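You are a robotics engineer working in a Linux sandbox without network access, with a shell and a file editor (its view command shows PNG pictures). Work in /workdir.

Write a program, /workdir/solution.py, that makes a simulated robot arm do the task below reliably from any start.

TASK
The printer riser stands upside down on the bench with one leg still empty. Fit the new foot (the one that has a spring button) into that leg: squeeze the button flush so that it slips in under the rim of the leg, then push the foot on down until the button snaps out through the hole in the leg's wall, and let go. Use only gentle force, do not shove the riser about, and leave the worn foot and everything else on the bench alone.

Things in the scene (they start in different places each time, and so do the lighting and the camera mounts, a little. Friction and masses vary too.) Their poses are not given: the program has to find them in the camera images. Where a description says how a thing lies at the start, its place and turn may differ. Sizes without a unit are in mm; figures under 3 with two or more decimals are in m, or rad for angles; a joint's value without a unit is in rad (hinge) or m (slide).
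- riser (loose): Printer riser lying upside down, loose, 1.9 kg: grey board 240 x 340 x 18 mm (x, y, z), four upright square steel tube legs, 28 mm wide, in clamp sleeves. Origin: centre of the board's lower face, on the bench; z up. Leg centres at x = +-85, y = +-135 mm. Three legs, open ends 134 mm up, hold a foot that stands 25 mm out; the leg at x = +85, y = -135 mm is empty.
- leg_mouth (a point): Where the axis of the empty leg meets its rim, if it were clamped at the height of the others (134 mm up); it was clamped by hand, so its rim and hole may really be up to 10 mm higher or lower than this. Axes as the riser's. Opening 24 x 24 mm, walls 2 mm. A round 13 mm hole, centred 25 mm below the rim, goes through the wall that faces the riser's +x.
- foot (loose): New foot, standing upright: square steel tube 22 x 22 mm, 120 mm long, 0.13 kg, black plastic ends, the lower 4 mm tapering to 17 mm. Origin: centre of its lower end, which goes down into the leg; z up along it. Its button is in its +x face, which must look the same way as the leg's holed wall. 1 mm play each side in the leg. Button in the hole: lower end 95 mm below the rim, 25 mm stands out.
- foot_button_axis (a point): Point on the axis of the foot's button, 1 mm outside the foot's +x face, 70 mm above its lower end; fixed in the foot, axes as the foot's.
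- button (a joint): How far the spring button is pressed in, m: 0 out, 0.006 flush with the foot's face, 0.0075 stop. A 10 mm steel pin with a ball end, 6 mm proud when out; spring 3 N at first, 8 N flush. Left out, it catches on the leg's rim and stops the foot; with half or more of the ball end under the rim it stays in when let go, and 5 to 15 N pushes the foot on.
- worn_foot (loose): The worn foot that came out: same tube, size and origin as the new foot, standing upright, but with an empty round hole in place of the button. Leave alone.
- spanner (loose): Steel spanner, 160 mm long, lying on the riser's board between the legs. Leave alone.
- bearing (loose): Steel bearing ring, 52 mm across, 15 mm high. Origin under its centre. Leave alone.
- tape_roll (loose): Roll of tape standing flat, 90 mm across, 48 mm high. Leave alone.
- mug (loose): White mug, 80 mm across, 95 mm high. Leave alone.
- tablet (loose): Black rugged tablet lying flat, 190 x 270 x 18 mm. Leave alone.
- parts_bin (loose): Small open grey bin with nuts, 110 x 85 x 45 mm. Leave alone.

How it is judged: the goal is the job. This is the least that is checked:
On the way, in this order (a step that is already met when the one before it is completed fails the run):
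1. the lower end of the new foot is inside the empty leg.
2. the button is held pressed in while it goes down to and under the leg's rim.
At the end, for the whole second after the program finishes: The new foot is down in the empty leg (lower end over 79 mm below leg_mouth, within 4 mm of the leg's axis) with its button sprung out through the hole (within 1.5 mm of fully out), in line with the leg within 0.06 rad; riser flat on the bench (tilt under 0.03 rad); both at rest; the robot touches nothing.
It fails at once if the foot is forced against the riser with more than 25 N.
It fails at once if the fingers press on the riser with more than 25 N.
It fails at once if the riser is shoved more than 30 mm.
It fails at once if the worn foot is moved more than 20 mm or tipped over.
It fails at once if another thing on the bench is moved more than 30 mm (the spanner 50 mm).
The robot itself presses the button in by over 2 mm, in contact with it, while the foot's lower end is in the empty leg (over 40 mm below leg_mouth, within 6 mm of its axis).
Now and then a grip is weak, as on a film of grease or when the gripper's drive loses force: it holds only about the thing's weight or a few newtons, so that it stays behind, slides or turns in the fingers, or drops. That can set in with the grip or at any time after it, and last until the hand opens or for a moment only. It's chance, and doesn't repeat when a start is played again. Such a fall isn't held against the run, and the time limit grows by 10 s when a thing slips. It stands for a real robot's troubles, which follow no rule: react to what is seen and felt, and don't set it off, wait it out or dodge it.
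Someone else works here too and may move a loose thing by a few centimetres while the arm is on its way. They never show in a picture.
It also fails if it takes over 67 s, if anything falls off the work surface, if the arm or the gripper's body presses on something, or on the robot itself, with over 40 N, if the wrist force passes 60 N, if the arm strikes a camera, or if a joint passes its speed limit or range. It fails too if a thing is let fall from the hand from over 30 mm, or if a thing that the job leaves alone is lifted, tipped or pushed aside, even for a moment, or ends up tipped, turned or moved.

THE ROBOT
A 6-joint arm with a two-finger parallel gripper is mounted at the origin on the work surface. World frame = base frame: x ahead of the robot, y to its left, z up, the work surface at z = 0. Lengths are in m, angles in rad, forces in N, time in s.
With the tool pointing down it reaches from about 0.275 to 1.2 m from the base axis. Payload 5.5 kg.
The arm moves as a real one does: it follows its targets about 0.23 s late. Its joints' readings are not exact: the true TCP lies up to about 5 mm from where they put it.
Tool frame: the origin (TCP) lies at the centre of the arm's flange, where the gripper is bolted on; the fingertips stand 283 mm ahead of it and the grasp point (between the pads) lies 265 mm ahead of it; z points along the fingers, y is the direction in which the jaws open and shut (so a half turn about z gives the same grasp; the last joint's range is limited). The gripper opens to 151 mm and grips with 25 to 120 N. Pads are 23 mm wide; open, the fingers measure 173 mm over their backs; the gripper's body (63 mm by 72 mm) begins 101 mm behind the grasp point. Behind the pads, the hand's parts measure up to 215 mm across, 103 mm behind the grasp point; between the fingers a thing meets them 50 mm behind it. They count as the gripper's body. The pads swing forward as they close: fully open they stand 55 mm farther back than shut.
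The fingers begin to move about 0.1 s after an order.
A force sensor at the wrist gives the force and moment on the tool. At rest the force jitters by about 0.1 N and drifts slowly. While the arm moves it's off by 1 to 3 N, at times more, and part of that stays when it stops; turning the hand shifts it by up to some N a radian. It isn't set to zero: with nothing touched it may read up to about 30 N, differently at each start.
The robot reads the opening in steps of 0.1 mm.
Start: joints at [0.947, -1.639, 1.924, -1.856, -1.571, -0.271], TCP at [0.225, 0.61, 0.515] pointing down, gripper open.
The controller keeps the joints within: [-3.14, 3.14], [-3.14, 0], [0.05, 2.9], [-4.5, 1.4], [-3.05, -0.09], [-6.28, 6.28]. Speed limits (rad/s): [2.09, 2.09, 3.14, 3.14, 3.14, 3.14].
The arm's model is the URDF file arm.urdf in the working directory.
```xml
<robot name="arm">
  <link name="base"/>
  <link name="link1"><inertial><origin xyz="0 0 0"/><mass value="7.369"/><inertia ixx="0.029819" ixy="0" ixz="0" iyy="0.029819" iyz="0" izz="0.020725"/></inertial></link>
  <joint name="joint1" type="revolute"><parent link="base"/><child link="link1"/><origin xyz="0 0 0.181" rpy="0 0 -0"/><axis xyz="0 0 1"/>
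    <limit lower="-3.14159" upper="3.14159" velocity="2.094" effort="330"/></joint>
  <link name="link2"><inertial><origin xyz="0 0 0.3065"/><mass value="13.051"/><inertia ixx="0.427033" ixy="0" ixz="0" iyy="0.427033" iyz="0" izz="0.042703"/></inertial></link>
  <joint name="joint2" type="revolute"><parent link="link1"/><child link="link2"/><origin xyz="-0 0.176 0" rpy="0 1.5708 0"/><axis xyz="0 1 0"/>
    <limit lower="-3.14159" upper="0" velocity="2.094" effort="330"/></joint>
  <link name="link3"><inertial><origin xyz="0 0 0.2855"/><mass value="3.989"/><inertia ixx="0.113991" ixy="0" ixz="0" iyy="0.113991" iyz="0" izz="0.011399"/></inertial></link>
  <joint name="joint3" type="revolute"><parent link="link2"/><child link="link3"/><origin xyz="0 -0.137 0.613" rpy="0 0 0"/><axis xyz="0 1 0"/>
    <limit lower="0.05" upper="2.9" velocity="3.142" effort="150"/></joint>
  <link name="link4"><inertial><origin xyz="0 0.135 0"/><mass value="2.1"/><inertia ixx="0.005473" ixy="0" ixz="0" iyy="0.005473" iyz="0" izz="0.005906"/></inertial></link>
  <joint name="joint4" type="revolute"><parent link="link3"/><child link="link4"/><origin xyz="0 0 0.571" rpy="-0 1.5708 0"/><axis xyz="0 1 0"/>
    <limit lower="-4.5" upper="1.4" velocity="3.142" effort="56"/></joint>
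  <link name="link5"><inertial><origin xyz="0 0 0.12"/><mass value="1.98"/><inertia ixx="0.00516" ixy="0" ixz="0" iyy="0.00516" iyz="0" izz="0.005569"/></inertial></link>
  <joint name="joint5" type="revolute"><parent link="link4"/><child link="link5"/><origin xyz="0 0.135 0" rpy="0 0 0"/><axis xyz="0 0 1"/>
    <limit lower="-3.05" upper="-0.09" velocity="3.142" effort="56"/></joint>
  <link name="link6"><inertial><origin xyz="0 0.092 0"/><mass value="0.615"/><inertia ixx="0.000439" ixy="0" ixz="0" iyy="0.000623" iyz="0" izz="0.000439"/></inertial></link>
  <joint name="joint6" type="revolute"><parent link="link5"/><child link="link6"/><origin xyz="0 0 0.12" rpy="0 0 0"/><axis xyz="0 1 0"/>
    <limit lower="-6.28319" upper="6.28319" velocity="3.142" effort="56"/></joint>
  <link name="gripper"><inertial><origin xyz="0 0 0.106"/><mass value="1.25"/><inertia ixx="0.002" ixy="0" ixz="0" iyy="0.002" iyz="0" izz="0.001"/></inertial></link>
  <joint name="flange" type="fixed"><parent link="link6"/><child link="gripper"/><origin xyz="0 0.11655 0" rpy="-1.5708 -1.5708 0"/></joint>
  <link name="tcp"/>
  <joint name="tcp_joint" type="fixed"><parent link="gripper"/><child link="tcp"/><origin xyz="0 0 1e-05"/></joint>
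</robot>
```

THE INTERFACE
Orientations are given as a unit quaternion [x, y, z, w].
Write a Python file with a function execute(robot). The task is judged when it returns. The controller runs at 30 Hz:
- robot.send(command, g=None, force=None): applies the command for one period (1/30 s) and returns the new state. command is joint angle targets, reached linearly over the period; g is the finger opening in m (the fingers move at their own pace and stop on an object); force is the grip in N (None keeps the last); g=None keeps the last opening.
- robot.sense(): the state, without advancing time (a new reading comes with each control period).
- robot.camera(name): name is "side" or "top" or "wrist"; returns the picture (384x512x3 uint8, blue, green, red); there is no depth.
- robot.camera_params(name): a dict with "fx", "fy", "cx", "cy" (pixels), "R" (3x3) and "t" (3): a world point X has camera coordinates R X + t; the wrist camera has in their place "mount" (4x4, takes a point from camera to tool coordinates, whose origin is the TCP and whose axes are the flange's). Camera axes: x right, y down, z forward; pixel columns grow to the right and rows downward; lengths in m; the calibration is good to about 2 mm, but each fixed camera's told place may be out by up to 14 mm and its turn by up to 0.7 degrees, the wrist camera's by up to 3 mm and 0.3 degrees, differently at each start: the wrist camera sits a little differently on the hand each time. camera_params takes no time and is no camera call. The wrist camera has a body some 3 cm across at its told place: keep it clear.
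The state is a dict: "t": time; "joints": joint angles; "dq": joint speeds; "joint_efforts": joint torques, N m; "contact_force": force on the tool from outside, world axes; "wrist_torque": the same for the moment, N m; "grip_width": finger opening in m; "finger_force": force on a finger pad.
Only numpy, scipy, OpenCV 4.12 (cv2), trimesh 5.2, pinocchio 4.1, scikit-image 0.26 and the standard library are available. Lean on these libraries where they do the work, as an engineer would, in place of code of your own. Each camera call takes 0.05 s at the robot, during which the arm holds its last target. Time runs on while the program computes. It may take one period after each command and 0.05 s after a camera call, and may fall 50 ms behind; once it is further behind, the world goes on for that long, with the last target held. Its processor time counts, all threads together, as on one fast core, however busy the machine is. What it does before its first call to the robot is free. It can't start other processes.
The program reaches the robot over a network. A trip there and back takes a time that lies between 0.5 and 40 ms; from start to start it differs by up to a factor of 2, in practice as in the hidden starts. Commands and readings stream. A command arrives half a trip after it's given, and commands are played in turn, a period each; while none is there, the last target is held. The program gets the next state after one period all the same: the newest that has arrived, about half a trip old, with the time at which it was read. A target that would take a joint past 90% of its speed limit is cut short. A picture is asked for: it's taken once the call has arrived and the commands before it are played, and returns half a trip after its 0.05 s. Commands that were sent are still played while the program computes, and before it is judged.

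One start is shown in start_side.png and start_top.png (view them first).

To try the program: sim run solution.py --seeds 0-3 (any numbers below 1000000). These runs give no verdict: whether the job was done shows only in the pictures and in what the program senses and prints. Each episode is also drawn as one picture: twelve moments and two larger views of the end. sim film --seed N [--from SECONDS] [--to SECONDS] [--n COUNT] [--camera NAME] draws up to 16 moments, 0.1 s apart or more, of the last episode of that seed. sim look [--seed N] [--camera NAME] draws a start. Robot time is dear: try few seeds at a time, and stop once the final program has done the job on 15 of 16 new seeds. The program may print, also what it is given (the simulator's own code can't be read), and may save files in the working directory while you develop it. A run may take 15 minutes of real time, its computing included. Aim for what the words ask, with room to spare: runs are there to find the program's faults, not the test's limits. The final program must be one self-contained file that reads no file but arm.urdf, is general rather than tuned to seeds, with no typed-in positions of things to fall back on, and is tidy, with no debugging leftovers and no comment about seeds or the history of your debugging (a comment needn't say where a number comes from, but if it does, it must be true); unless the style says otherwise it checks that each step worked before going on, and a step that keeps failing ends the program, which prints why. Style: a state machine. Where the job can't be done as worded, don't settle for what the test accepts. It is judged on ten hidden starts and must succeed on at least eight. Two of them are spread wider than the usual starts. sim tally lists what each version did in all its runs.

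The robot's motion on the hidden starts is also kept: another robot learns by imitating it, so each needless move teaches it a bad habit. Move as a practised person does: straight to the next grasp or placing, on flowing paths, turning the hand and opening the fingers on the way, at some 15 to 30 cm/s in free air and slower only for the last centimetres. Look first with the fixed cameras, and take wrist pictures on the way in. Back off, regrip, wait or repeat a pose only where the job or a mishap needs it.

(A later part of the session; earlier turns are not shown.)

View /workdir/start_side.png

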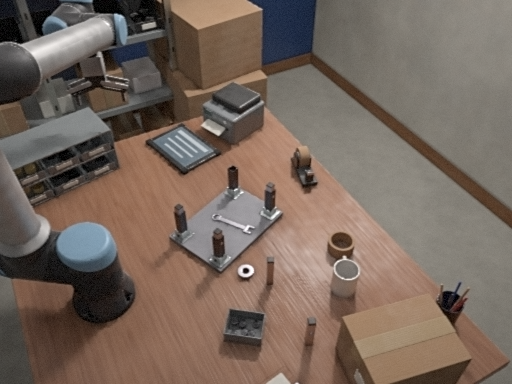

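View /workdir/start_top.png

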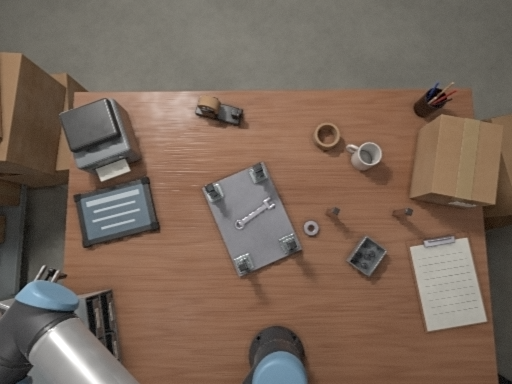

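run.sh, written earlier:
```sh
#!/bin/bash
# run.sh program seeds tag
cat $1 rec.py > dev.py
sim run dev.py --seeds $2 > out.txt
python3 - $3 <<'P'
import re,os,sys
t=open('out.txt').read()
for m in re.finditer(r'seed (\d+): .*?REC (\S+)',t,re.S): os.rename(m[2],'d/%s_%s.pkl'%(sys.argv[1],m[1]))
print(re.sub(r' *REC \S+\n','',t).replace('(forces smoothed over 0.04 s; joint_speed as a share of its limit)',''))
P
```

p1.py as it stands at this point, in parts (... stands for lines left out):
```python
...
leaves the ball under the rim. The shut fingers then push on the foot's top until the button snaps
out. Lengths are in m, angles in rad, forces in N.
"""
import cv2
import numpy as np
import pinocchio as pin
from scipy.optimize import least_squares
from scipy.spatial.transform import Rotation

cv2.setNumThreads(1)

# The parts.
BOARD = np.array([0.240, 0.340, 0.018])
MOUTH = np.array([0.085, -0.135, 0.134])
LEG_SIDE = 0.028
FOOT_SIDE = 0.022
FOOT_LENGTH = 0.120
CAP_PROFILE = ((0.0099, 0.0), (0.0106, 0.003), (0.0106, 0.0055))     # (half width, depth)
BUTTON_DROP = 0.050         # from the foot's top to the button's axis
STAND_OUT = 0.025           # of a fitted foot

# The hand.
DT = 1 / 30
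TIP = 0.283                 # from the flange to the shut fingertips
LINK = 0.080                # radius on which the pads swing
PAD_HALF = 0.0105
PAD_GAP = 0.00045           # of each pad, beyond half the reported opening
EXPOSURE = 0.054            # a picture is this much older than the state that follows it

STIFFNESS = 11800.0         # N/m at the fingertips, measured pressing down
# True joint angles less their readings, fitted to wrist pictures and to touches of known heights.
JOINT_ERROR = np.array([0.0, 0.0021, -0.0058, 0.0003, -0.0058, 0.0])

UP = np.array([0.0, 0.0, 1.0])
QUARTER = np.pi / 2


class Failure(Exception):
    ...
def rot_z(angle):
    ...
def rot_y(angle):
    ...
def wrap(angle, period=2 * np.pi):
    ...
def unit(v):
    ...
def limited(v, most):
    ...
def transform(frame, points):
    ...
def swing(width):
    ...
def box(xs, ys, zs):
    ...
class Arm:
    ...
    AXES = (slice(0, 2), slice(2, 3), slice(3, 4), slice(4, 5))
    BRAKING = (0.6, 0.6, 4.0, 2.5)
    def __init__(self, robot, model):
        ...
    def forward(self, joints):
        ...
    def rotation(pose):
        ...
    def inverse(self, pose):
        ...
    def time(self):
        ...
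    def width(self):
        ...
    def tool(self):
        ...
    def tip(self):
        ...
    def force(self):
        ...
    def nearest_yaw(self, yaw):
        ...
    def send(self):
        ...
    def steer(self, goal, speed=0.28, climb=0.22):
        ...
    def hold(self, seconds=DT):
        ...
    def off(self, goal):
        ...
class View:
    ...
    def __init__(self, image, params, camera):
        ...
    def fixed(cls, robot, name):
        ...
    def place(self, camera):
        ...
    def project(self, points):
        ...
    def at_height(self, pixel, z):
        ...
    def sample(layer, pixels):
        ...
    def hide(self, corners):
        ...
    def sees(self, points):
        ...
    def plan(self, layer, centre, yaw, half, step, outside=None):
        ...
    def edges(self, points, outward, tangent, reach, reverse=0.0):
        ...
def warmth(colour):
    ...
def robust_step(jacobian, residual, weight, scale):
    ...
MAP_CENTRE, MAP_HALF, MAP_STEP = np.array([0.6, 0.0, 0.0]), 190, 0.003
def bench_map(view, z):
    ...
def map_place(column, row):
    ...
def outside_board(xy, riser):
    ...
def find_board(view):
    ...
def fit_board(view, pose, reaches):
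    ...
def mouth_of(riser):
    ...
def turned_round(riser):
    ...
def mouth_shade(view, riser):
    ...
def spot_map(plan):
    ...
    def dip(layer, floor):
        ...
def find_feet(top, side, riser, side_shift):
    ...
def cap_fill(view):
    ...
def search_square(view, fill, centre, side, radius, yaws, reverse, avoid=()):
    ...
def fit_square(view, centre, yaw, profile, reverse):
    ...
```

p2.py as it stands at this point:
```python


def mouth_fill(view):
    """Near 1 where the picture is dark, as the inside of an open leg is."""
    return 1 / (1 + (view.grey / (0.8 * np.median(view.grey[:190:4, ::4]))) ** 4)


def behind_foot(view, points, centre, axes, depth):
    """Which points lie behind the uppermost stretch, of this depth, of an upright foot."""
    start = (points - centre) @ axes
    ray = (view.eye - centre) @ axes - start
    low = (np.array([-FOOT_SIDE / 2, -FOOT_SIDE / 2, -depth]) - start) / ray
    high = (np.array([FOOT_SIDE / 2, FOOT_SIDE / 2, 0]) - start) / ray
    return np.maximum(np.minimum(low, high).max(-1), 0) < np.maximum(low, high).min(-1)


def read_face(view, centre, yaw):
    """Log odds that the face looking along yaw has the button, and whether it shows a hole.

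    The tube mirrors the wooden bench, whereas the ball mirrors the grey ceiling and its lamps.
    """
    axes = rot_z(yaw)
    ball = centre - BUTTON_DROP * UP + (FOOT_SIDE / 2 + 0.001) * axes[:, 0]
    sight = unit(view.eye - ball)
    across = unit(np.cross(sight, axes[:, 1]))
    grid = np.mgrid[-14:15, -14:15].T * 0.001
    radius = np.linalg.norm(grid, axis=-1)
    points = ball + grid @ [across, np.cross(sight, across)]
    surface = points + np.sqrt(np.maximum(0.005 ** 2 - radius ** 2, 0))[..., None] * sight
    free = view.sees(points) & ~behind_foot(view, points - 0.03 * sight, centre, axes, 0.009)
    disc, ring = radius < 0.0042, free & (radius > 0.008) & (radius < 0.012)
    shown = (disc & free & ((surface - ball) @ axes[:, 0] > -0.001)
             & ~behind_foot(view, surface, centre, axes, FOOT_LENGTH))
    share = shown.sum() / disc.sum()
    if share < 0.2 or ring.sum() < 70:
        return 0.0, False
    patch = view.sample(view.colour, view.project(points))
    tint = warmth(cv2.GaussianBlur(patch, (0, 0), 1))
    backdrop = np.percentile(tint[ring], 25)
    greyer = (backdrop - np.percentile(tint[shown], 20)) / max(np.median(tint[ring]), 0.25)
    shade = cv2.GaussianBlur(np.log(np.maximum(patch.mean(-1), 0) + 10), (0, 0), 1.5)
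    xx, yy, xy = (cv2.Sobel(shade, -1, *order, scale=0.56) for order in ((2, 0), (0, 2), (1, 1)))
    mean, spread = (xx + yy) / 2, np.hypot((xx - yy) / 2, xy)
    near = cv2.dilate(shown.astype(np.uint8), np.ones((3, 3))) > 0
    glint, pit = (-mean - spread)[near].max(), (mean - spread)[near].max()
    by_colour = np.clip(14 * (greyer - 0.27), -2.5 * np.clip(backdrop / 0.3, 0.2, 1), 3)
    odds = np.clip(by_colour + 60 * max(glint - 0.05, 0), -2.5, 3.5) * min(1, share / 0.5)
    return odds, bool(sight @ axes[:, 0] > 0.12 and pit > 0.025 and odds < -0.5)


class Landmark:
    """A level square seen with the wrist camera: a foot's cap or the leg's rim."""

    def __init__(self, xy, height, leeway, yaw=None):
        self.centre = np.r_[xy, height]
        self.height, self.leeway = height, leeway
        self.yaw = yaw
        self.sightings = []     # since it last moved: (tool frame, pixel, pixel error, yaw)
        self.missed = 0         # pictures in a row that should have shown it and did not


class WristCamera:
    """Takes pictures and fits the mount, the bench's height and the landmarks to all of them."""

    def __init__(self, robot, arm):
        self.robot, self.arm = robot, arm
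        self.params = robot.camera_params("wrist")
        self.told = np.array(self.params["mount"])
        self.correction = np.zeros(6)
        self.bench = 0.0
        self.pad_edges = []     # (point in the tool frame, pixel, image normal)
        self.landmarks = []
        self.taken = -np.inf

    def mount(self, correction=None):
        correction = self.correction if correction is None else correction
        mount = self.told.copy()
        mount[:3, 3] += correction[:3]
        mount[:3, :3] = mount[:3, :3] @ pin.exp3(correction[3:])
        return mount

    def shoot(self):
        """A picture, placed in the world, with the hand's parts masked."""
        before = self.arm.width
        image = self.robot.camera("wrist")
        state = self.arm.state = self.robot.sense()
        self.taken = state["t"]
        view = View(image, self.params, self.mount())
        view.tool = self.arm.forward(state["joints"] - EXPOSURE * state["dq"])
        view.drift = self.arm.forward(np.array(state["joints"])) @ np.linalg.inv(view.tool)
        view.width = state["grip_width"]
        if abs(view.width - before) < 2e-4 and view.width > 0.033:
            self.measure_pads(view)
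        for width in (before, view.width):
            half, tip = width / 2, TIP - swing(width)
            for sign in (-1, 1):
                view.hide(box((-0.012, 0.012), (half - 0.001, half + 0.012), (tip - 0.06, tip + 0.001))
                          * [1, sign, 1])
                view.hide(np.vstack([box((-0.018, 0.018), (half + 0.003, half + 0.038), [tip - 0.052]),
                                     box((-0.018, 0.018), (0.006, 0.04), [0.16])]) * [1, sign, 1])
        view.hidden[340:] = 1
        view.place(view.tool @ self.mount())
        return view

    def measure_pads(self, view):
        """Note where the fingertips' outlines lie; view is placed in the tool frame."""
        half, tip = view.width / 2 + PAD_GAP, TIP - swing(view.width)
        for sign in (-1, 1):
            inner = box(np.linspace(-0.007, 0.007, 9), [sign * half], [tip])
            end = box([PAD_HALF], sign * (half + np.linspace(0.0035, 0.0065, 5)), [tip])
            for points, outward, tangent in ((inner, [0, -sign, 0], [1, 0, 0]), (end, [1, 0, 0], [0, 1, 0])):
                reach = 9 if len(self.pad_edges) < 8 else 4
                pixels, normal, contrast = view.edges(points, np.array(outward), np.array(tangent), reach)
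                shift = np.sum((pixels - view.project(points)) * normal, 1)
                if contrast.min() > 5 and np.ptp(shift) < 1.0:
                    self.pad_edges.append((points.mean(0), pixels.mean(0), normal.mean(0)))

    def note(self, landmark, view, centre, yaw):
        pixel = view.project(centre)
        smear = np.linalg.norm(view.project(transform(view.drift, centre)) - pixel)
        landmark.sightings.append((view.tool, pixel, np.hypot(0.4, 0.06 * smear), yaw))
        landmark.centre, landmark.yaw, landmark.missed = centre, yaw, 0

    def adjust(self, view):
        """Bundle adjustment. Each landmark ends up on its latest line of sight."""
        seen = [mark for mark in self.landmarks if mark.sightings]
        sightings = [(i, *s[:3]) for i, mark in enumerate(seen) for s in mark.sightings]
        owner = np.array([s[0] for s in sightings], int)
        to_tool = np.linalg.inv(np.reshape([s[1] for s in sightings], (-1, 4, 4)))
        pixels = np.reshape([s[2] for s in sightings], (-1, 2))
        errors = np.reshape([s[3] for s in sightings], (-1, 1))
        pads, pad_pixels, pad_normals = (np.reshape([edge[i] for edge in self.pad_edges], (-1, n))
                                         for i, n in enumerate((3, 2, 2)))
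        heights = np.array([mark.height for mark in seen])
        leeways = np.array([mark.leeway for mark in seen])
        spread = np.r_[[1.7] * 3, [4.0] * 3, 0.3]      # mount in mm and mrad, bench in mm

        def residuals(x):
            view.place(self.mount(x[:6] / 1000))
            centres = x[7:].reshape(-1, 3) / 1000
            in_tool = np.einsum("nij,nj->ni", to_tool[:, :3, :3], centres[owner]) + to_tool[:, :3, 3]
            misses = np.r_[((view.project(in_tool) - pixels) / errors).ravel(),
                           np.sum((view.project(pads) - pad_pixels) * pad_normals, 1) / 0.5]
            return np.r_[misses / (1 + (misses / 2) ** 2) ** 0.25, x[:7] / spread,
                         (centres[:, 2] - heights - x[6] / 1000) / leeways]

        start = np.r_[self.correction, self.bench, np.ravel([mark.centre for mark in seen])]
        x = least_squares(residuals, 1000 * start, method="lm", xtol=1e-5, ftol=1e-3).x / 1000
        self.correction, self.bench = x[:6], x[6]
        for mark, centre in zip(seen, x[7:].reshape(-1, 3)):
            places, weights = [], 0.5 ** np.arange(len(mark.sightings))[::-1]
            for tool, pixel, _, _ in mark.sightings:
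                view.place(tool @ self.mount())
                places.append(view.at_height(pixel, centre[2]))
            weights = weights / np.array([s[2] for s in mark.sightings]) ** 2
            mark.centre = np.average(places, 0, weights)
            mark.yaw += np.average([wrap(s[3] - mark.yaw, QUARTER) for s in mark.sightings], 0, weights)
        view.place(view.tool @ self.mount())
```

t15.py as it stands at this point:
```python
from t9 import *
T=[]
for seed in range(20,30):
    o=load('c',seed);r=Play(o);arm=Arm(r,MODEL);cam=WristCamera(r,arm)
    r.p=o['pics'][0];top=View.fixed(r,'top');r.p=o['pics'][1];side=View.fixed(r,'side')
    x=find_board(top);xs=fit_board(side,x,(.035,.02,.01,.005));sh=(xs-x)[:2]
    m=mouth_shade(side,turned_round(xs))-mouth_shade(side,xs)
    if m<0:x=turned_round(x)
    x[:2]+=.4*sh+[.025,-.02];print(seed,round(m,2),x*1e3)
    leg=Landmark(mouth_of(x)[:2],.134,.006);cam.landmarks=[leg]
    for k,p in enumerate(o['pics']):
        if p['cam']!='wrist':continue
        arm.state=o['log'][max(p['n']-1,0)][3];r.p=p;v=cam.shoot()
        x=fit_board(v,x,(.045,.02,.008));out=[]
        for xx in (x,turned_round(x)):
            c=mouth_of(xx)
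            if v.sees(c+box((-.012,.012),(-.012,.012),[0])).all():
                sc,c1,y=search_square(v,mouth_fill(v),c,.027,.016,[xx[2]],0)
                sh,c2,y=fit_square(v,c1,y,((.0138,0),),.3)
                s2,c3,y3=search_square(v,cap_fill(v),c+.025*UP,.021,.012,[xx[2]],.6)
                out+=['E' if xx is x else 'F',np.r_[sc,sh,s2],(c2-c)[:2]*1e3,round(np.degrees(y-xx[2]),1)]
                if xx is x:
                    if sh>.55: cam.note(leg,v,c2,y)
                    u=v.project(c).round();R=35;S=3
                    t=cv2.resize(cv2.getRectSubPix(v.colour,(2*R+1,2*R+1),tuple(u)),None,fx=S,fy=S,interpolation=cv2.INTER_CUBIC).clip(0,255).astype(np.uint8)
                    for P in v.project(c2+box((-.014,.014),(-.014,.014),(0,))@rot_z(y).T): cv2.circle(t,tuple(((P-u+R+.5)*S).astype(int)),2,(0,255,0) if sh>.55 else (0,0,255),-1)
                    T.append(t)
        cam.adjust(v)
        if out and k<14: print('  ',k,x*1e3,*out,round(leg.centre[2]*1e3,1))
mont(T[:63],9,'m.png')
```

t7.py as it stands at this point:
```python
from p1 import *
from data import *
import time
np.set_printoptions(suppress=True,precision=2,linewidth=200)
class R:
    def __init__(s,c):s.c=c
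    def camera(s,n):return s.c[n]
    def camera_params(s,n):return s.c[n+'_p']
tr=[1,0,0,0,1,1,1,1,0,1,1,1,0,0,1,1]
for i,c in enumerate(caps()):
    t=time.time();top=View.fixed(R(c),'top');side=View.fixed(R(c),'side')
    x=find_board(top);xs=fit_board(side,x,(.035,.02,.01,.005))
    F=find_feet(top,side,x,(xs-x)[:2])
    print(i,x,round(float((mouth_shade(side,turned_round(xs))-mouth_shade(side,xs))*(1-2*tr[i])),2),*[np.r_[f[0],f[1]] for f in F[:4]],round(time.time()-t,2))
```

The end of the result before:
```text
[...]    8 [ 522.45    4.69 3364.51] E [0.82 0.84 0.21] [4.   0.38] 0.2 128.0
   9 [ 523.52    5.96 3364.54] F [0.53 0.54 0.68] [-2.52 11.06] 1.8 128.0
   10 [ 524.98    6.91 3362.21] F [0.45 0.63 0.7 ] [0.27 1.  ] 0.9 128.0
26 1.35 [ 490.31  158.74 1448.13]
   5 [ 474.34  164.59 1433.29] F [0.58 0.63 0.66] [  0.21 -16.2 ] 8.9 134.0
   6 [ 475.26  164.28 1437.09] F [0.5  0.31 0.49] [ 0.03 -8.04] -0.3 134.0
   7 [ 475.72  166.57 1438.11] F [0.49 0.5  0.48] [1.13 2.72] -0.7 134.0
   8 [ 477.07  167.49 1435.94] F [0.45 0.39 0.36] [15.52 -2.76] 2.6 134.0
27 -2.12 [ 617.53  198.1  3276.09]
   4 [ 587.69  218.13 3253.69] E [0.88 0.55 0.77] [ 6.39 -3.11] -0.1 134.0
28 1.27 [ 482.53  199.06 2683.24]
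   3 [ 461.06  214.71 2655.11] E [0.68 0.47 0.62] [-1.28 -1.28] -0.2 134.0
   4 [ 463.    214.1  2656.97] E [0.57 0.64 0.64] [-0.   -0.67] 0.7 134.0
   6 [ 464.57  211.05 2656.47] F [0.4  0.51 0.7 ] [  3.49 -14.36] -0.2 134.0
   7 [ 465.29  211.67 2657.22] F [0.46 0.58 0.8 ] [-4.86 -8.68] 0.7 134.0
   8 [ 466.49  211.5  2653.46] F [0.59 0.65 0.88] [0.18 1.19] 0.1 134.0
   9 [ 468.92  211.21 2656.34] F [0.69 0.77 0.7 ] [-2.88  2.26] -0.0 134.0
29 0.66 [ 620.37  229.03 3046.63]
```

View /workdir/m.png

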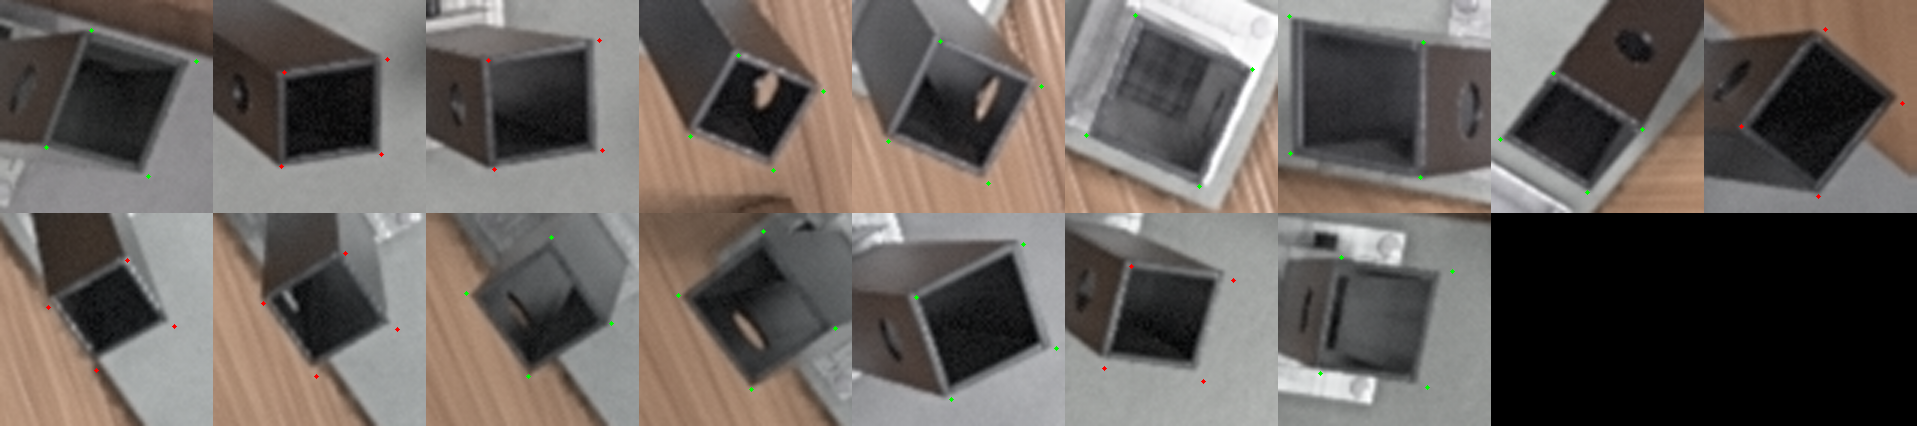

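```bash
cd /workdir; python3 - <<'E'
s=open('p1.py').read()
s=s.replace("[0.0, 0.0021, -0.0058, 0.0003, -0.0058, 0.0]","[0.0, 0.0024, -0.0059, 0.0001, -0.0060, 0.0]")
s=s.replace("from scipy.spatial.transform import Rotation\n","from scipy.special import ndtr\n")
s=s.replace("LEG_SIDE = 0.028\n","LEG_SIDE = 0.028\nLEG_WALL = 0.002\n")
open('p1.py','w').write(s)
s=open('p2.py').read()
s=s.replace('''def behind_foot''','''def fit_rim(view, centre, yaw):
    """Centre the leg's rim, an evenly lit band, near centre: (goodness of the fit, centre).

    Across each stretch of wall the picture is modelled as three flat shades: inside, rim, outside.
    """
    step, reach = 0.00025, 16
    across = (LEG_SIDE - LEG_WALL) / 2 + step * np.arange(-12 - reach, 13 + reach)
    along = np.linspace(-0.009, 0.009, 12)
    sides = np.array([rot_z(yaw + k * QUARTER) for k in range(4)])
    points = (centre + across[:, None] * sides[:, None, None, :, 0]
              + along[:, None, None] * sides[:, None, None, :, 1])
    shades = view.sample(view.grey, view.project(points)).reshape(4, 3, 4, -1).mean(2)
    seen = view.sees(points).reshape(4, 3, 4, -1).all(2)
    windows = np.lib.stride_tricks.sliding_window_view(shades, 25, axis=-1)
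    usable = np.lib.stride_tricks.sliding_window_view(seen, 25, axis=-1).all(-1)
    blur = 0.7 * np.linalg.norm(view.eye - centre) / view.lens[0, 0]
    offset = step * np.arange(-12, 13)
    flanks = np.c_[ndtr((-offset - LEG_WALL / 2) / blur), ndtr((offset - LEG_WALL / 2) / blur)]
    band = 1 - flanks.sum(1)
    leftover = np.eye(25) - flanks @ np.linalg.pinv(flanks)
    rim_shades = np.arange(30, 240, 8)[:, None, None, None, None]
    misfit = np.mean((windows @ leftover - rim_shades * (band @ leftover)) ** 2, -1)
    gain = (np.maximum(np.log((windows.var(-1) + 6) / (misfit + 6)), -0.3) * usable).sum(2)
    shifts, best = np.arange(-reach + 2, reach - 1), (0.0, centre)
    for growth in range(-2, 3):
        pairs = [gain[:, k, reach + growth + shifts] + gain[:, k + 2, reach + growth - shifts]
                 for k in (0, 1)]
        total = pairs[0].max(1) + pairs[1].max(1)
        shade = total.argmax()
        if total[shade] / 12 > best[0]:
            shift = [shifts[pair[shade].argmax()] * step for pair in pairs]
            best = (total[shade] / 12, centre + sides[0][:, :2] @ shift)
    return best


def behind_foot''')
open('p2.py','w').write(s)
s=open('t15.py').read()
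s=s.replace("sh,c2,y=fit_square(v,c1,y,((.0138,0),),.3)","t0=time.time();sh,c2=fit_rim(v,c1,y);t0=time.time()-t0").replace("np.r_[sc,sh,s2]","np.r_[sc,sh,t0]").replace("S=3","S=5").replace("T[:63],9","T[:20],5")
open('t15.py','w').write("import time\n"+s)
E
python3 t15.py
```

View /workdir/m.png

```text
20 1.35 [ 508.62   68.25 2553.82]
   5 [ 483.88   96.98 2540.71] E [0.82 3.72 0.  ] [ 1.46 -0.09] 0.0 134.0
   7 [ 485.66   95.97 2534.7 ] F [0.29 1.09 0.  ] [-4.97  8.62] 0.0 134.0
   8 [ 486.44   96.73 2536.14] F [0.42 2.22 0.  ] [ 6.8  -7.75] 0.0 134.0
   9 [ 487.25   97.69 2535.5 ] F [0.47 2.64 0.  ] [ 3.95 -0.  ] 0.0 134.0
21 1.46 [ 532.02  160.68 2963.49]
   3 [ 503.39  174.66 2959.19] E [0.88 3.44 0.  ] [ 2.59 -2.51] 0.0 134.0
   4 [ 503.88  173.7  2956.52] E [0.84 3.63 0.  ] [ 1.92 -0.61] 0.0 136.0
   7 [ 505.93  174.05 2956.37] F [0.38 1.71 0.  ] [10.49 -7.82] 0.0 135.9
   8 [ 506.09  174.25 2955.66] F [0.53 2.29 0.  ] [ 9.98 -2.39] 0.0 135.8
22 0.43 [ 482.39  140.51 1487.75]
   6 [ 462.35  155.63 1473.94] F [0.3  0.99 0.  ] [-5.53 12.85] 0.0 134.0
   8 [ 464.09  156.16 1476.04] F [0.57 2.41 0.  ] [-15.07  -0.07] 0.0 134.0
23 -2.14 [ 542.59   28.75 5523.84]
   8 [ 526.15   50.82 5514.45] E [0.76 3.54 0.  ] [ 2.15 -1.73] 0.0 134.0
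   9 [ 527.49   52.01 5520.62] E [0.79 3.56 0.  ] [ 0.53 -0.16] 0.0 138.6
   10 [ 528.9    52.23 5518.78] E [0.83 3.4  0.  ] [-0.2   0.88] 0.0 138.4
24 1.84 [ 446.27  167.   2225.28]
   4 [ 425.48  185.31 2205.34] E [0.83 2.68 0.  ] [ 1.19 -1.61] 0.0 134.0
   6 [ 430.34  182.07 2206.28] F [0.6 3.3 0. ] [ -0.21 -13.2 ] 0.0 134.0
   7 [ 428.97  179.21 2207.27] F [0.4  2.03 0.  ] [-0.52 -3.5 ] 0.0 134.0
   8 [ 429.78  178.94 2199.92] F [0.59 2.04 0.  ] [-0.09  0.55] 0.0 134.0
25 -0.79 [ 546.69   -8.93 3389.72]
   5 [ 518.24    7.   3360.97] E [0.7  3.17 0.  ] [2.19 2.79] 0.0 134.0
   6 [ 519.85    6.   3363.23] E [0.64 3.68 0.  ] [2.79 2.42] 0.0 129.2
   7 [ 521.62    4.62 3363.7 ] E [0.78 3.6  0.  ] [3.08 2.23] 0.0 127.2
   8 [ 523.01    4.46 3365.01] E [0.82 3.75 0.  ] [3.71 0.59] 0.0 126.0
   9 [ 524.03    5.83 3365.07] F [0.54 1.77 0.  ] [-3.66 10.45] 0.0 126.0
   10 [ 525.35    6.81 3363.06] F [0.45 1.88 0.  ] [-0.74  2.14] 0.0 126.0
26 1.35 [ 490.31  158.74 1448.13]
   5 [ 474.63  164.47 1433.5 ] F [0.57 1.95 0.  ] [  0.18 -15.17] 0.0 134.0
   6 [ 475.5   164.12 1437.78] F [0.5  2.17 0.  ] [ 0.76 -5.65] 0.0 134.0
   7 [ 475.9   166.42 1436.55] F [0.49 2.02 0.  ] [2.56 2.18] 0.0 134.0
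   8 [ 477.08  167.33 1436.33] F [0.44 1.74 0.  ] [14.6  -0.21] 0.0 134.0
27 -2.12 [ 617.53  198.1  3276.09]
   4 [ 587.9   218.06 3253.38] E [0.87 3.94 0.  ] [ 4.75 -1.98] 0.0 134.0
28 1.27 [ 482.53  199.06 2683.24]
   3 [ 461.13  214.43 2654.57] E [0.65 3.91 0.  ] [-2.42  1.85] 0.0 134.0
   4 [ 463.17  214.08 2656.44] E [0.56 3.4  0.  ] [-2.22  0.61] 0.0 130.3
   6 [ 464.82  210.87 2657.02] F [0.4  2.74 0.  ] [  1.38 -14.01] 0.0 130.2
   7 [ 465.61  211.54 2657.51] F [0.46 2.35 0.  ] [-3.56 -4.62] 0.0 130.2
   8 [ 466.72  211.41 2654.7 ] F [0.6  2.42 0.  ] [-1.59 -0.86] 0.0 130.2
   9 [ 469.02  211.11 2658.51] F [0.67 2.26 0.  ] [-4.41  3.44] 0.0 130.2
29 0.66 [ 620.37  229.03 3046.63]
```

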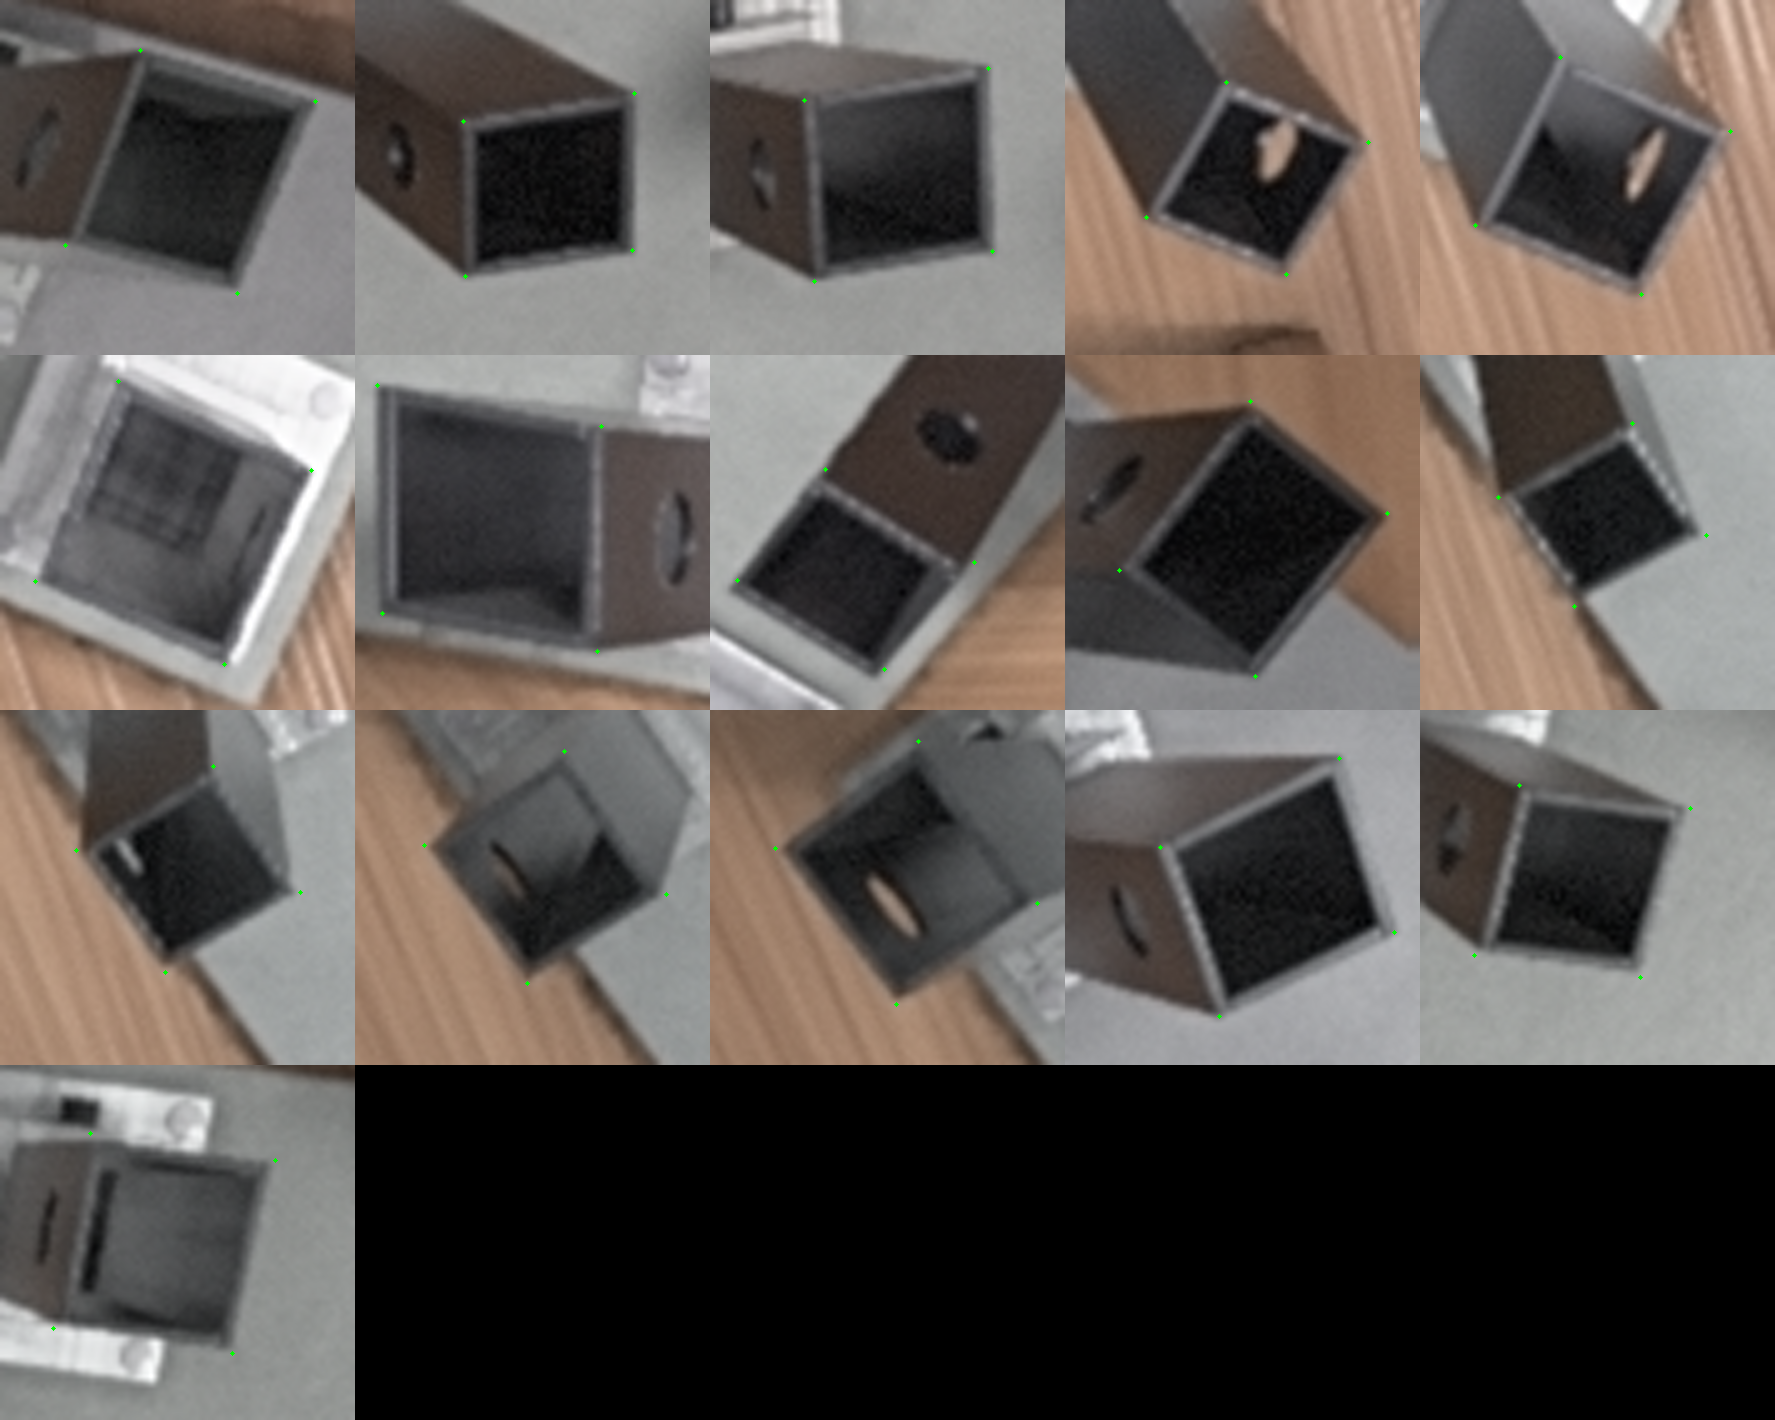

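```bash
cd /workdir; python3 - <<'E'
s=open('p2.py').read()
s=s.replace('''        self.missed = 0         # pictures in a row that should have shown it and did not
''','''        self.missed = 0         # pictures in a row that should have shown it and did not


class Foot(Landmark):
    """A standing foot, with the evidence on which face, if any, has the button."""

    def __init__(self, xy, odds):
        super().__init__(xy, FOOT_LENGTH, 0.0002)
        self.odds = odds                # log odds that it is the new foot, faces apart
        self.faces = np.zeros(4)        # log odds for the face at yaw + k quarter turns
''')
s=s.replace('''        pixel = view.project(centre)
        smear''','''        """Record a sighting; one far off the line of sight means that the thing was moved."""
        if landmark.sightings and np.linalg.norm(centre - landmark.centre) > 0.006 + landmark.leeway:
            landmark.sightings = []
        if landmark.yaw is not None:
            yaw = landmark.yaw + wrap(yaw - landmark.yaw, QUARTER)
        pixel = view.project(centre)
        smear''')
open('p2.py','w').write(s)
E
cat > p3.py <<'E'


# --------------------------------------------------------------------------------------- the job

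OVERLAP = 0.0013            # the fingertips grip this far above the button's axis
TOP_IN_HAND = BUTTON_DROP - OVERLAP + swing(FOOT_SIDE)      # foot's top above the pose's z
OPENING = 0.040             # clears the foot and its button
GRIP_FORCE = 60.0
HOVER = 0.190               # fingertips clear the riser's feet
TOUCH_SPEED = 0.007         # a hard contact at this speed stays well under the force limits
PUSH_LIMIT = 18.0


class Job:
    """The state machine. Each state is a method that returns the next state, or None when done."""

    def __init__(self, robot, model):
        self.robot = robot
        self.arm = Arm(robot, model)
        self.camera = WristCamera(robot, self.arm)
        self.visits = {}

    def run(self):
        state = self.look
        while state:
            name = state.__name__
            self.visits[name] = self.visits.get(name, 0) + 1
            if self.visits[name] > 4:
                raise Failure("the step '%s' keeps failing" % name)
            print("%5.1f s  %s" % (self.arm.time, name))
            self.since = self.arm.time
            state = state()

    def within(self, seconds, what):
        """True while the present state may go on."""
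        if self.arm.time - self.since > seconds:
            raise Failure("could not " + what)
        return True

    def picture_due(self, interval):
        return self.arm.time - self.camera.taken >= interval

    # Perception while moving.

    def track_feet(self, view, feet):
        fill, found = None, []
        near = (-0.02, 0, 0.02)
        for foot in feet:
            if not view.sees(foot.centre + box(near, near, [0])).any():
                continue
            fill = cap_fill(view) if fill is None else fill
            avoid = [other.centre for other in self.feet if other is not foot and other.sightings]
            avoid += [view.at_height(view.project(top), FOOT_LENGTH) for top in self.leg_tops()]
            searches = [(0.055, np.arange(12) * QUARTER / 12)]
            if foot.sightings:
                searches.insert(0, (0.005, [foot.yaw]))
            for radius, yaws in searches:
                score, centre, yaw = search_square(view, fill, foot.centre, 0.021, radius, yaws, 0.6, avoid)
                if score < 0.3:
                    continue
                share, centre, yaw = fit_square(view, centre, yaw, CAP_PROFILE, 0.8)
                if share > 0.4 and score + share > (0.85 if radius < 0.01 else 1.05):
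                    self.camera.note(foot, view, centre, yaw)
                    found.append(foot)
                    break
            else:
                foot.missed += view.sees(foot.centre + box(near, near, [0])).mean() > 0.7
        for foot in found:
            for k in range(4):
                odds, hole = read_face(view, foot.centre, foot.yaw + k * QUARTER)
                foot.faces[k] = np.clip(foot.faces[k] + odds, -9, 9)
                foot.odds -= 1.0 * hole
        return found

    def leg_tops(self):
        corners = box((-1, 1), (-1, 1), [1]) * (MOUTH + STAND_OUT * UP)
        return np.r_[self.riser[:2], 0] + corners @ rot_z(self.riser[2]).T

    def track_leg(self, view):
        """Follow the riser by its board, then sight the rim where the board puts it."""
        self.riser = fit_board(view, self.riser, (0.05, 0.02, 0.008))
        expected = np.r_[mouth_of(self.riser)[:2], self.leg.centre[2]]
        if not self.leg.sightings or np.linalg.norm(expected - self.leg.centre) > 0.010:
            self.leg.centre, self.leg.sightings = expected, []
        corners = box((-0.013, 0.013), (-0.013, 0.013), [0]) @ rot_z(self.riser[2]).T
        if not view.sees(self.leg.centre + corners).all():
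            return False
        radius = 0.005 if self.leg.sightings else 0.012
        _, centre, yaw = search_square(view, mouth_fill(view), self.leg.centre, LEG_SIDE - LEG_WALL,
                                       radius, [self.riser[2]], 0.5)
        goodness, centre = fit_rim(view, centre, yaw)
        self.robot.note('rim',goodness,centre,self.leg.centre.copy(),self.riser.copy())
        if goodness < 2.6:
            self.leg.missed += 1
            return False
        self.camera.note(self.leg, view, centre, yaw)
        return True

    def chances(self):
        """For each foot and face, the probability that the button is there."""
        odds = np.array([foot.odds + foot.faces - 1.5 * foot.missed for foot in self.feet])
        return np.exp(odds) / np.exp(odds).sum()

    def best_grasp(self, present):
        """The (foot, quarter turns) most worth heading for. The camera sees three faces from there."""
        options = []
        for foot, chance in zip(self.feet, self.chances()):
            travel = np.linalg.norm(foot.centre[:2] - self.arm.pose[:2]) / 0.25
            for k in range(4):
                turn = 0 if foot.yaw is None else wrap(foot.yaw + k * QUARTER - self.arm.pose[3])
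                worth = chance[k - 1] + chance[k - 3] + 0.4 * chance[k]
                worth *= (1.3 if (foot, k) == present else 1) / (1.5 + max(travel, abs(turn) / 1.5) + abs(turn) / 4)
                options.append((worth, (foot, k)))
        return max(options, key=lambda option: option[0])[1]

    # Moves by touch.

    def creep(self, speed, most):
        """One period downward. In contact the target leads the hand only as far as most allows."""
        arm = self.arm
        force = arm.force
        sideways = force[:2] - limited(force[:2], 1.2)
        arm.pose[:2] += limited(0.0004 * sideways, 0.004) * DT
        arm.velocity[:] = 0, 0, max(-speed, arm.velocity[2] - 0.3 * DT), 0, 0
        arm.pose[2] += arm.velocity[2] * DT
        if force[2] > min(most, 0.4 * most + 1):
            arm.pose[2] = max(arm.pose[2], arm.tip[2] - most / STIFFNESS)
        arm.send()

    def pace(self, distance, fast):
        """A speed from which the lagging arm is down to the touch speed after distance."""
        return np.clip(TOUCH_SPEED + 3.0 * distance, TOUCH_SPEED, fast)

    def tare(self):
        self.arm.force_zero = self.arm.force_zero + 0.4 * self.arm.force

    # States.

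    def look(self):
        """Find the riser, its empty leg and the standing feet with the fixed cameras."""
        top, side = View.fixed(self.robot, "top"), View.fixed(self.robot, "side")
        riser = find_board(top)
        if riser is None:
            return self.look
        from_side = fit_board(side, riser, (0.04, 0.02, 0.01, 0.005))
        shift = (from_side - riser)[:2]
        feet = find_feet(top, side, riser, shift)[:3]
        if not feet:
            return self.look
        if mouth_shade(side, turned_round(from_side)) < mouth_shade(side, from_side):
            riser = turned_round(riser)
        self.riser = riser + [*(0.4 * shift), 0]
        self.leg = Landmark(mouth_of(self.riser)[:2], MOUTH[2], 0.006)
        self.feet = [Foot(xy + 0.4 * shift, 3 * np.log(min(1, score / 0.2)))
                     for rank, (score, xy) in enumerate(feet) if rank < 2 or score > 0.6 * feet[1][0]]
        self.camera.landmarks = self.feet + [self.leg]
        return self.seek

    def seek(self):
        """Head for the likeliest grasp, watching on the way, until the button has been seen."""
        arm, choice, sighted = self.arm, None, {}
        arm.grip = GRIP_FORCE
        while self.within(20, "find the foot with the button"):
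            choice = foot, k = self.best_grasp(choice)
            yaw = arm.pose[3] if foot.yaw is None else arm.nearest_yaw(foot.yaw + k * QUARTER)
            distance = np.linalg.norm(foot.centre[:2] - arm.pose[:2])
            arm.steer(np.r_[foot.centre[:2], HOVER + min(0.045, 0.15 * distance), yaw, 0])
            if distance < 0.10:
                arm.opening = OPENING
            closest = min(np.linalg.norm(other.centre[:2] - arm.tip[:2]) for other in self.feet)
            if closest < 0.62 and self.picture_due(0.28 if closest < 0.2 else 0.45):
                view = self.camera.shoot()
                self.track_leg(view)
                self.track_feet(view, self.feet)
                self.camera.adjust(view)
            sides = [(k + 1) % 4, (k + 3) % 4]
            face = max(sides, key=lambda side: foot.faces[side])
            if (foot.faces[face] > 3.5 and self.chances()[self.feet.index(foot), face] > 0.95
                    and distance < 0.03 and not foot.missed):
                self.foot, self.face, self.grasp_turn = foot, face, k * QUARTER
                return self.reach

    def reach(self):
        """Lower the open fingers round the foot, to just above the button's axis."""
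        arm, foot = self.arm, self.foot
        arm.opening = OPENING
        while self.within(8, "reach the foot"):
            button = rot_z(foot.yaw + self.face * QUARTER)[:, 0]
            goal = np.r_[(foot.centre + 0.002 * button)[:2], foot.centre[2] - TOP_IN_HAND,
                         arm.nearest_yaw(foot.yaw + self.grasp_turn), 0]
            distance, angle = arm.off(goal)
            around = arm.tip[2] < foot.centre[2] + 0.004
            if not around:
                gate = 4 * max(distance - 0.003, 0) + 0.25 * max(angle - 0.06, 0)
                if gate > 0 or foot.missed or arm.width > OPENING + 0.02:
                    goal[2] = min(HOVER, foot.centre[2] + 0.012 + gate)
                self.tare()
            arm.steer(goal, climb=0.07 if arm.pose[2] < foot.centre[2] + 0.02 else 0.2)
            if around and arm.force[2] > 6:
                return self.back_off
            if not around and self.picture_due(0.25):
                view = self.camera.shoot()
                self.track_feet(view, [foot])
                self.camera.adjust(view)
                if foot.missed > 3 or foot.faces[self.face] < 2:
                    return self.seek
            if around and abs(arm.tip[2] - goal[2]) < 0.0012:
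                return self.grip

    def back_off(self):
        """Rise straight up, clear of the feet, and look again."""
        goal = np.r_[self.arm.pose[:2], HOVER, self.arm.pose[3:]]
        while self.arm.tip[2] < FOOT_LENGTH + 0.03:
            self.arm.steer(goal)
        return self.seek

    def close_on_foot(self):
        """Close the fingers; True if they come to rest on the tube with the button flush."""
        arm = self.arm
        arm.opening, steady = 0.0, 0
        for _ in range(45):
            before = arm.width
            arm.hold()
            steady = steady + 1 if abs(arm.width - before) < 2e-4 and arm.width < 0.03 else 0
            if steady >= 3 or arm.width < FOOT_SIDE - 0.004:
                break
        return abs(arm.width - FOOT_SIDE) < 0.0015

    def grip(self):
        """Close on the foot, which squeezes its button."""
        if not self.close_on_foot():
            self.arm.opening = OPENING
            self.arm.hold(0.3)
            return self.back_off
        self.top = np.array([0.0, 0.0, TOP_IN_HAND])
        self.hole_turn = self.grasp_turn - self.face * QUARTER
        self.robot.note('grip',self.foot.centre.copy(),self.arm.tip,self.camera.mount())
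        self.camera.shoot()
        return self.carry

    def carry(self):
        """Take the foot over the leg and bring its end down to the mouth, sighting the rim."""
        arm, leg = self.arm, self.leg
        hang, sighted, leg.missed = FOOT_LENGTH - self.top[2], 0, 0
        while self.within(12, "line the foot up with the leg"):
            yaw = arm.nearest_yaw(self.riser[2] + self.hole_turn)
            height = arm.pose[2] - hang - leg.centre[2]
            # The foot hides the rim from straight above, so it comes in at a slant.
            aside = 0.45 * np.clip(height - 0.012, 0, 0.05) + 0.012 * (sighted == 0)
            goal = np.r_[leg.centre - aside * rot_z(yaw)[:, 0], yaw, 0]
            distance, angle = arm.off(goal)
            ready = sighted >= 2 and distance < 0.02 and angle < 0.15
            goal[2] = hang + (leg.centre[2] + 0.007 if ready else HOVER)
            if arm.pose[2] - hang < 0.09:
                goal[[0, 1, 3]] = arm.pose[[0, 1, 3]]
            arm.steer(goal, climb=0.08 if ready else 0.25)
            self.tare()
            if arm.width < FOOT_SIDE - 0.004:
                raise Failure("dropped")
            if self.picture_due(0.25 if distance < 0.15 else 0.4) and not 0 < height < 0.02:
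                view = self.camera.shoot()
                view.hide(arm_foot(view,self.top))
                sighted += self.track_leg(view)
                self.camera.adjust(view)
            if ready and height < 0.008 and distance < 0.0012 and angle < 0.012:
                return self.insert

    def insert(self):
        """Slide the foot down the leg until the fingertips rest on the rim."""
        arm, rim = self.arm, self.leg.centre[2]
        hang, stalled = FOOT_LENGTH - self.top[2], 0
        seat = rim - swing(FOOT_SIDE)
        self.robot.note('insert',self.leg.centre.copy())
        while self.within(12, "slide the foot into the leg"):
            z = arm.tip[2]
            entered = z - hang < rim - 0.005
            self.creep(self.pace(z - seat - 0.008, 0.05) if entered else TOUCH_SPEED, 9)
            stalled = stalled + 1 if arm.force[2] > 5 and z - arm.tip[2] < 0.00005 else 0
            if z < seat + 0.010 and stalled >= 2:
                self.rim = arm.tip[2] + swing(FOOT_SIDE)
                print('rim vis %.1f touch %.1f'%(rim*1e3,self.rim*1e3),arm.force)
                return self.let_go
            if stalled > 20:
                raise Failure("stalled")

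    def let_go(self):
        """Open, rise past the foot's top and shut the fingers over it."""
        arm = self.arm
        arm.pose[2] = arm.tip[2] + 0.0002
        arm.opening = 0.030
        while arm.width < 0.025 and self.within(2, "open the fingers"):
            arm.hold()
        top = self.rim + BUTTON_DROP
        goal = np.r_[arm.pose[:2], top + 0.007, arm.pose[3:]]
        while arm.width > 0.008 and self.within(4, "shut the fingers over the foot"):
            arm.steer(goal)
            self.tare()
            if arm.tip[2] > top + 0.001:
                arm.opening = 0.0
        return self.push

    def push(self):
        """Push on the foot's top until the button snaps into the hole and stops it."""
        arm, first, home = self.arm, None, self.rim + STAND_OUT
        while self.within(12, "push the foot home"):
            z = arm.tip[2]
            if first is None and arm.force[2] > 2.5:
                first = z
                print('top-rim %.1f'%((z-self.rim)*1e3))
            moving = first is not None and z < first - 0.002
            speed = self.pace(z - home - 0.003, 0.02) if moving else TOUCH_SPEED
            self.creep(speed, 45 if moving and z > home + 0.002 else PUSH_LIMIT if z > home+.002 else 6)
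            if arm.force[2] > 21: raise Failure('force')
            if z < home + 0.001 and arm.force[2] > 4 and z - arm.tip[2] < 0.00005:
                print('end %.1f'%((z-self.rim)*1e3))
                return self.withdraw

    def withdraw(self):
        arm = self.arm
        goal = np.r_[arm.pose[:2], arm.tip[2] + 0.06, arm.pose[3:]]
        while arm.tip[2] < goal[2] - 0.003:
            arm.steer(goal)
        self.camera.shoot()
        return None


def arm_foot(view,top):
    return transform(view.tool,box((-.012,.012),(-.012,.012),(TIP-top[2],TIP-top[2]+FOOT_LENGTH+.002)))


def execute(robot):
    try:
        Job(robot, MODEL).run()
    except Failure as failure:
        print("Stopped:", failure)


MODEL = pin.buildModelFromUrdf("arm.urdf")
E
cat p1.py p2.py p3.py > v.py; ./run.sh v.py 20-23 a
```

```text
seed 20: ran (26.49 s, 0.09 s of it while the program computed)
  peaks : {'wrist_N': 11.15, 'joint_speed': 0.55}; upsets: ['foot was moved 26 mm at 4.3 s']
  printed:
      0.0 s  look
      0.0 s  seek
     12.1 s  reach
     13.9 s  grip
     14.6 s  back_off
     15.3 s  seek
     15.4 s  reach
     17.2 s  grip
     17.9 s  back_off
     18.6 s  seek
     18.7 s  reach
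     20.5 s  grip
     21.1 s  back_off
     21.9 s  seek
     22.0 s  reach
     23.8 s  grip
     24.4 s  back_off
    Stopped: the step 'seek' keeps failing
seed 21: ran (18.42 s, 0.12 s of it while the program computed)
  peaks : {'wrist_N': 9.02, 'joint_speed': 0.34}
  printed:
      0.0 s  look
      0.0 s  seek
      4.0 s  reach
      6.0 s  grip
      6.6 s  back_off
      7.3 s  seek
      7.5 s  reach
      9.2 s  grip
      9.9 s  back_off
     10.6 s  seek
     10.7 s  reach
     12.4 s  grip
     13.1 s  back_off
     13.8 s  seek
     13.9 s  reach
     15.7 s  grip
     16.4 s  back_off
    Stopped: the step 'seek' keeps failing
seed 22: ran (18.53 s, 0.16 s of it while the program computed)
  peaks : {'wrist_N': 13.19, 'joint_speed': 0.32}
  printed:
      0.0 s  look
      0.0 s  seek
      4.4 s  reach
      6.1 s  grip
      6.8 s  back_off
      7.5 s  seek
      7.6 s  reach
      9.3 s  grip
     10.0 s  back_off
     10.8 s  seek
     10.8 s  reach
     12.6 s  grip
     13.2 s  back_off
     14.0 s  seek
     14.1 s  reach
     15.8 s  grip
     16.5 s  back_off
    Stopped: the step 'seek' keeps failing
seed 23: ran (20.22 s, 0.07 s of it while the program computed)
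  peaks : {'wrist_N': 9.41, 'joint_speed': 0.51}; upsets: ['foot was moved 27 mm at 3.7 s']
  printed:
      0.0 s  look
      0.0 s  seek
      4.8 s  reach
      7.6 s  grip
      8.3 s  back_off
      9.0 s  seek
      9.1 s  reach
     10.9 s  grip
     11.6 s  back_off
     12.3 s  seek
     12.4 s  reach
     14.2 s  grip
     14.9 s  back_off
     15.6 s  seek
     15.7 s  reach
     17.5 s  grip
     18.2 s  back_off
    Stopped: the step 'seek' keeps failing
seed 20 drawn, picture: /workdir/pics/film_32_20.png
seed 21 drawn, picture: /workdir/pics/film_32_21.png
seed 22 drawn, picture: /workdir/pics/film_32_22.png
seed 23 drawn, picture: /workdir/pics/film_32_23.png
4 run
```

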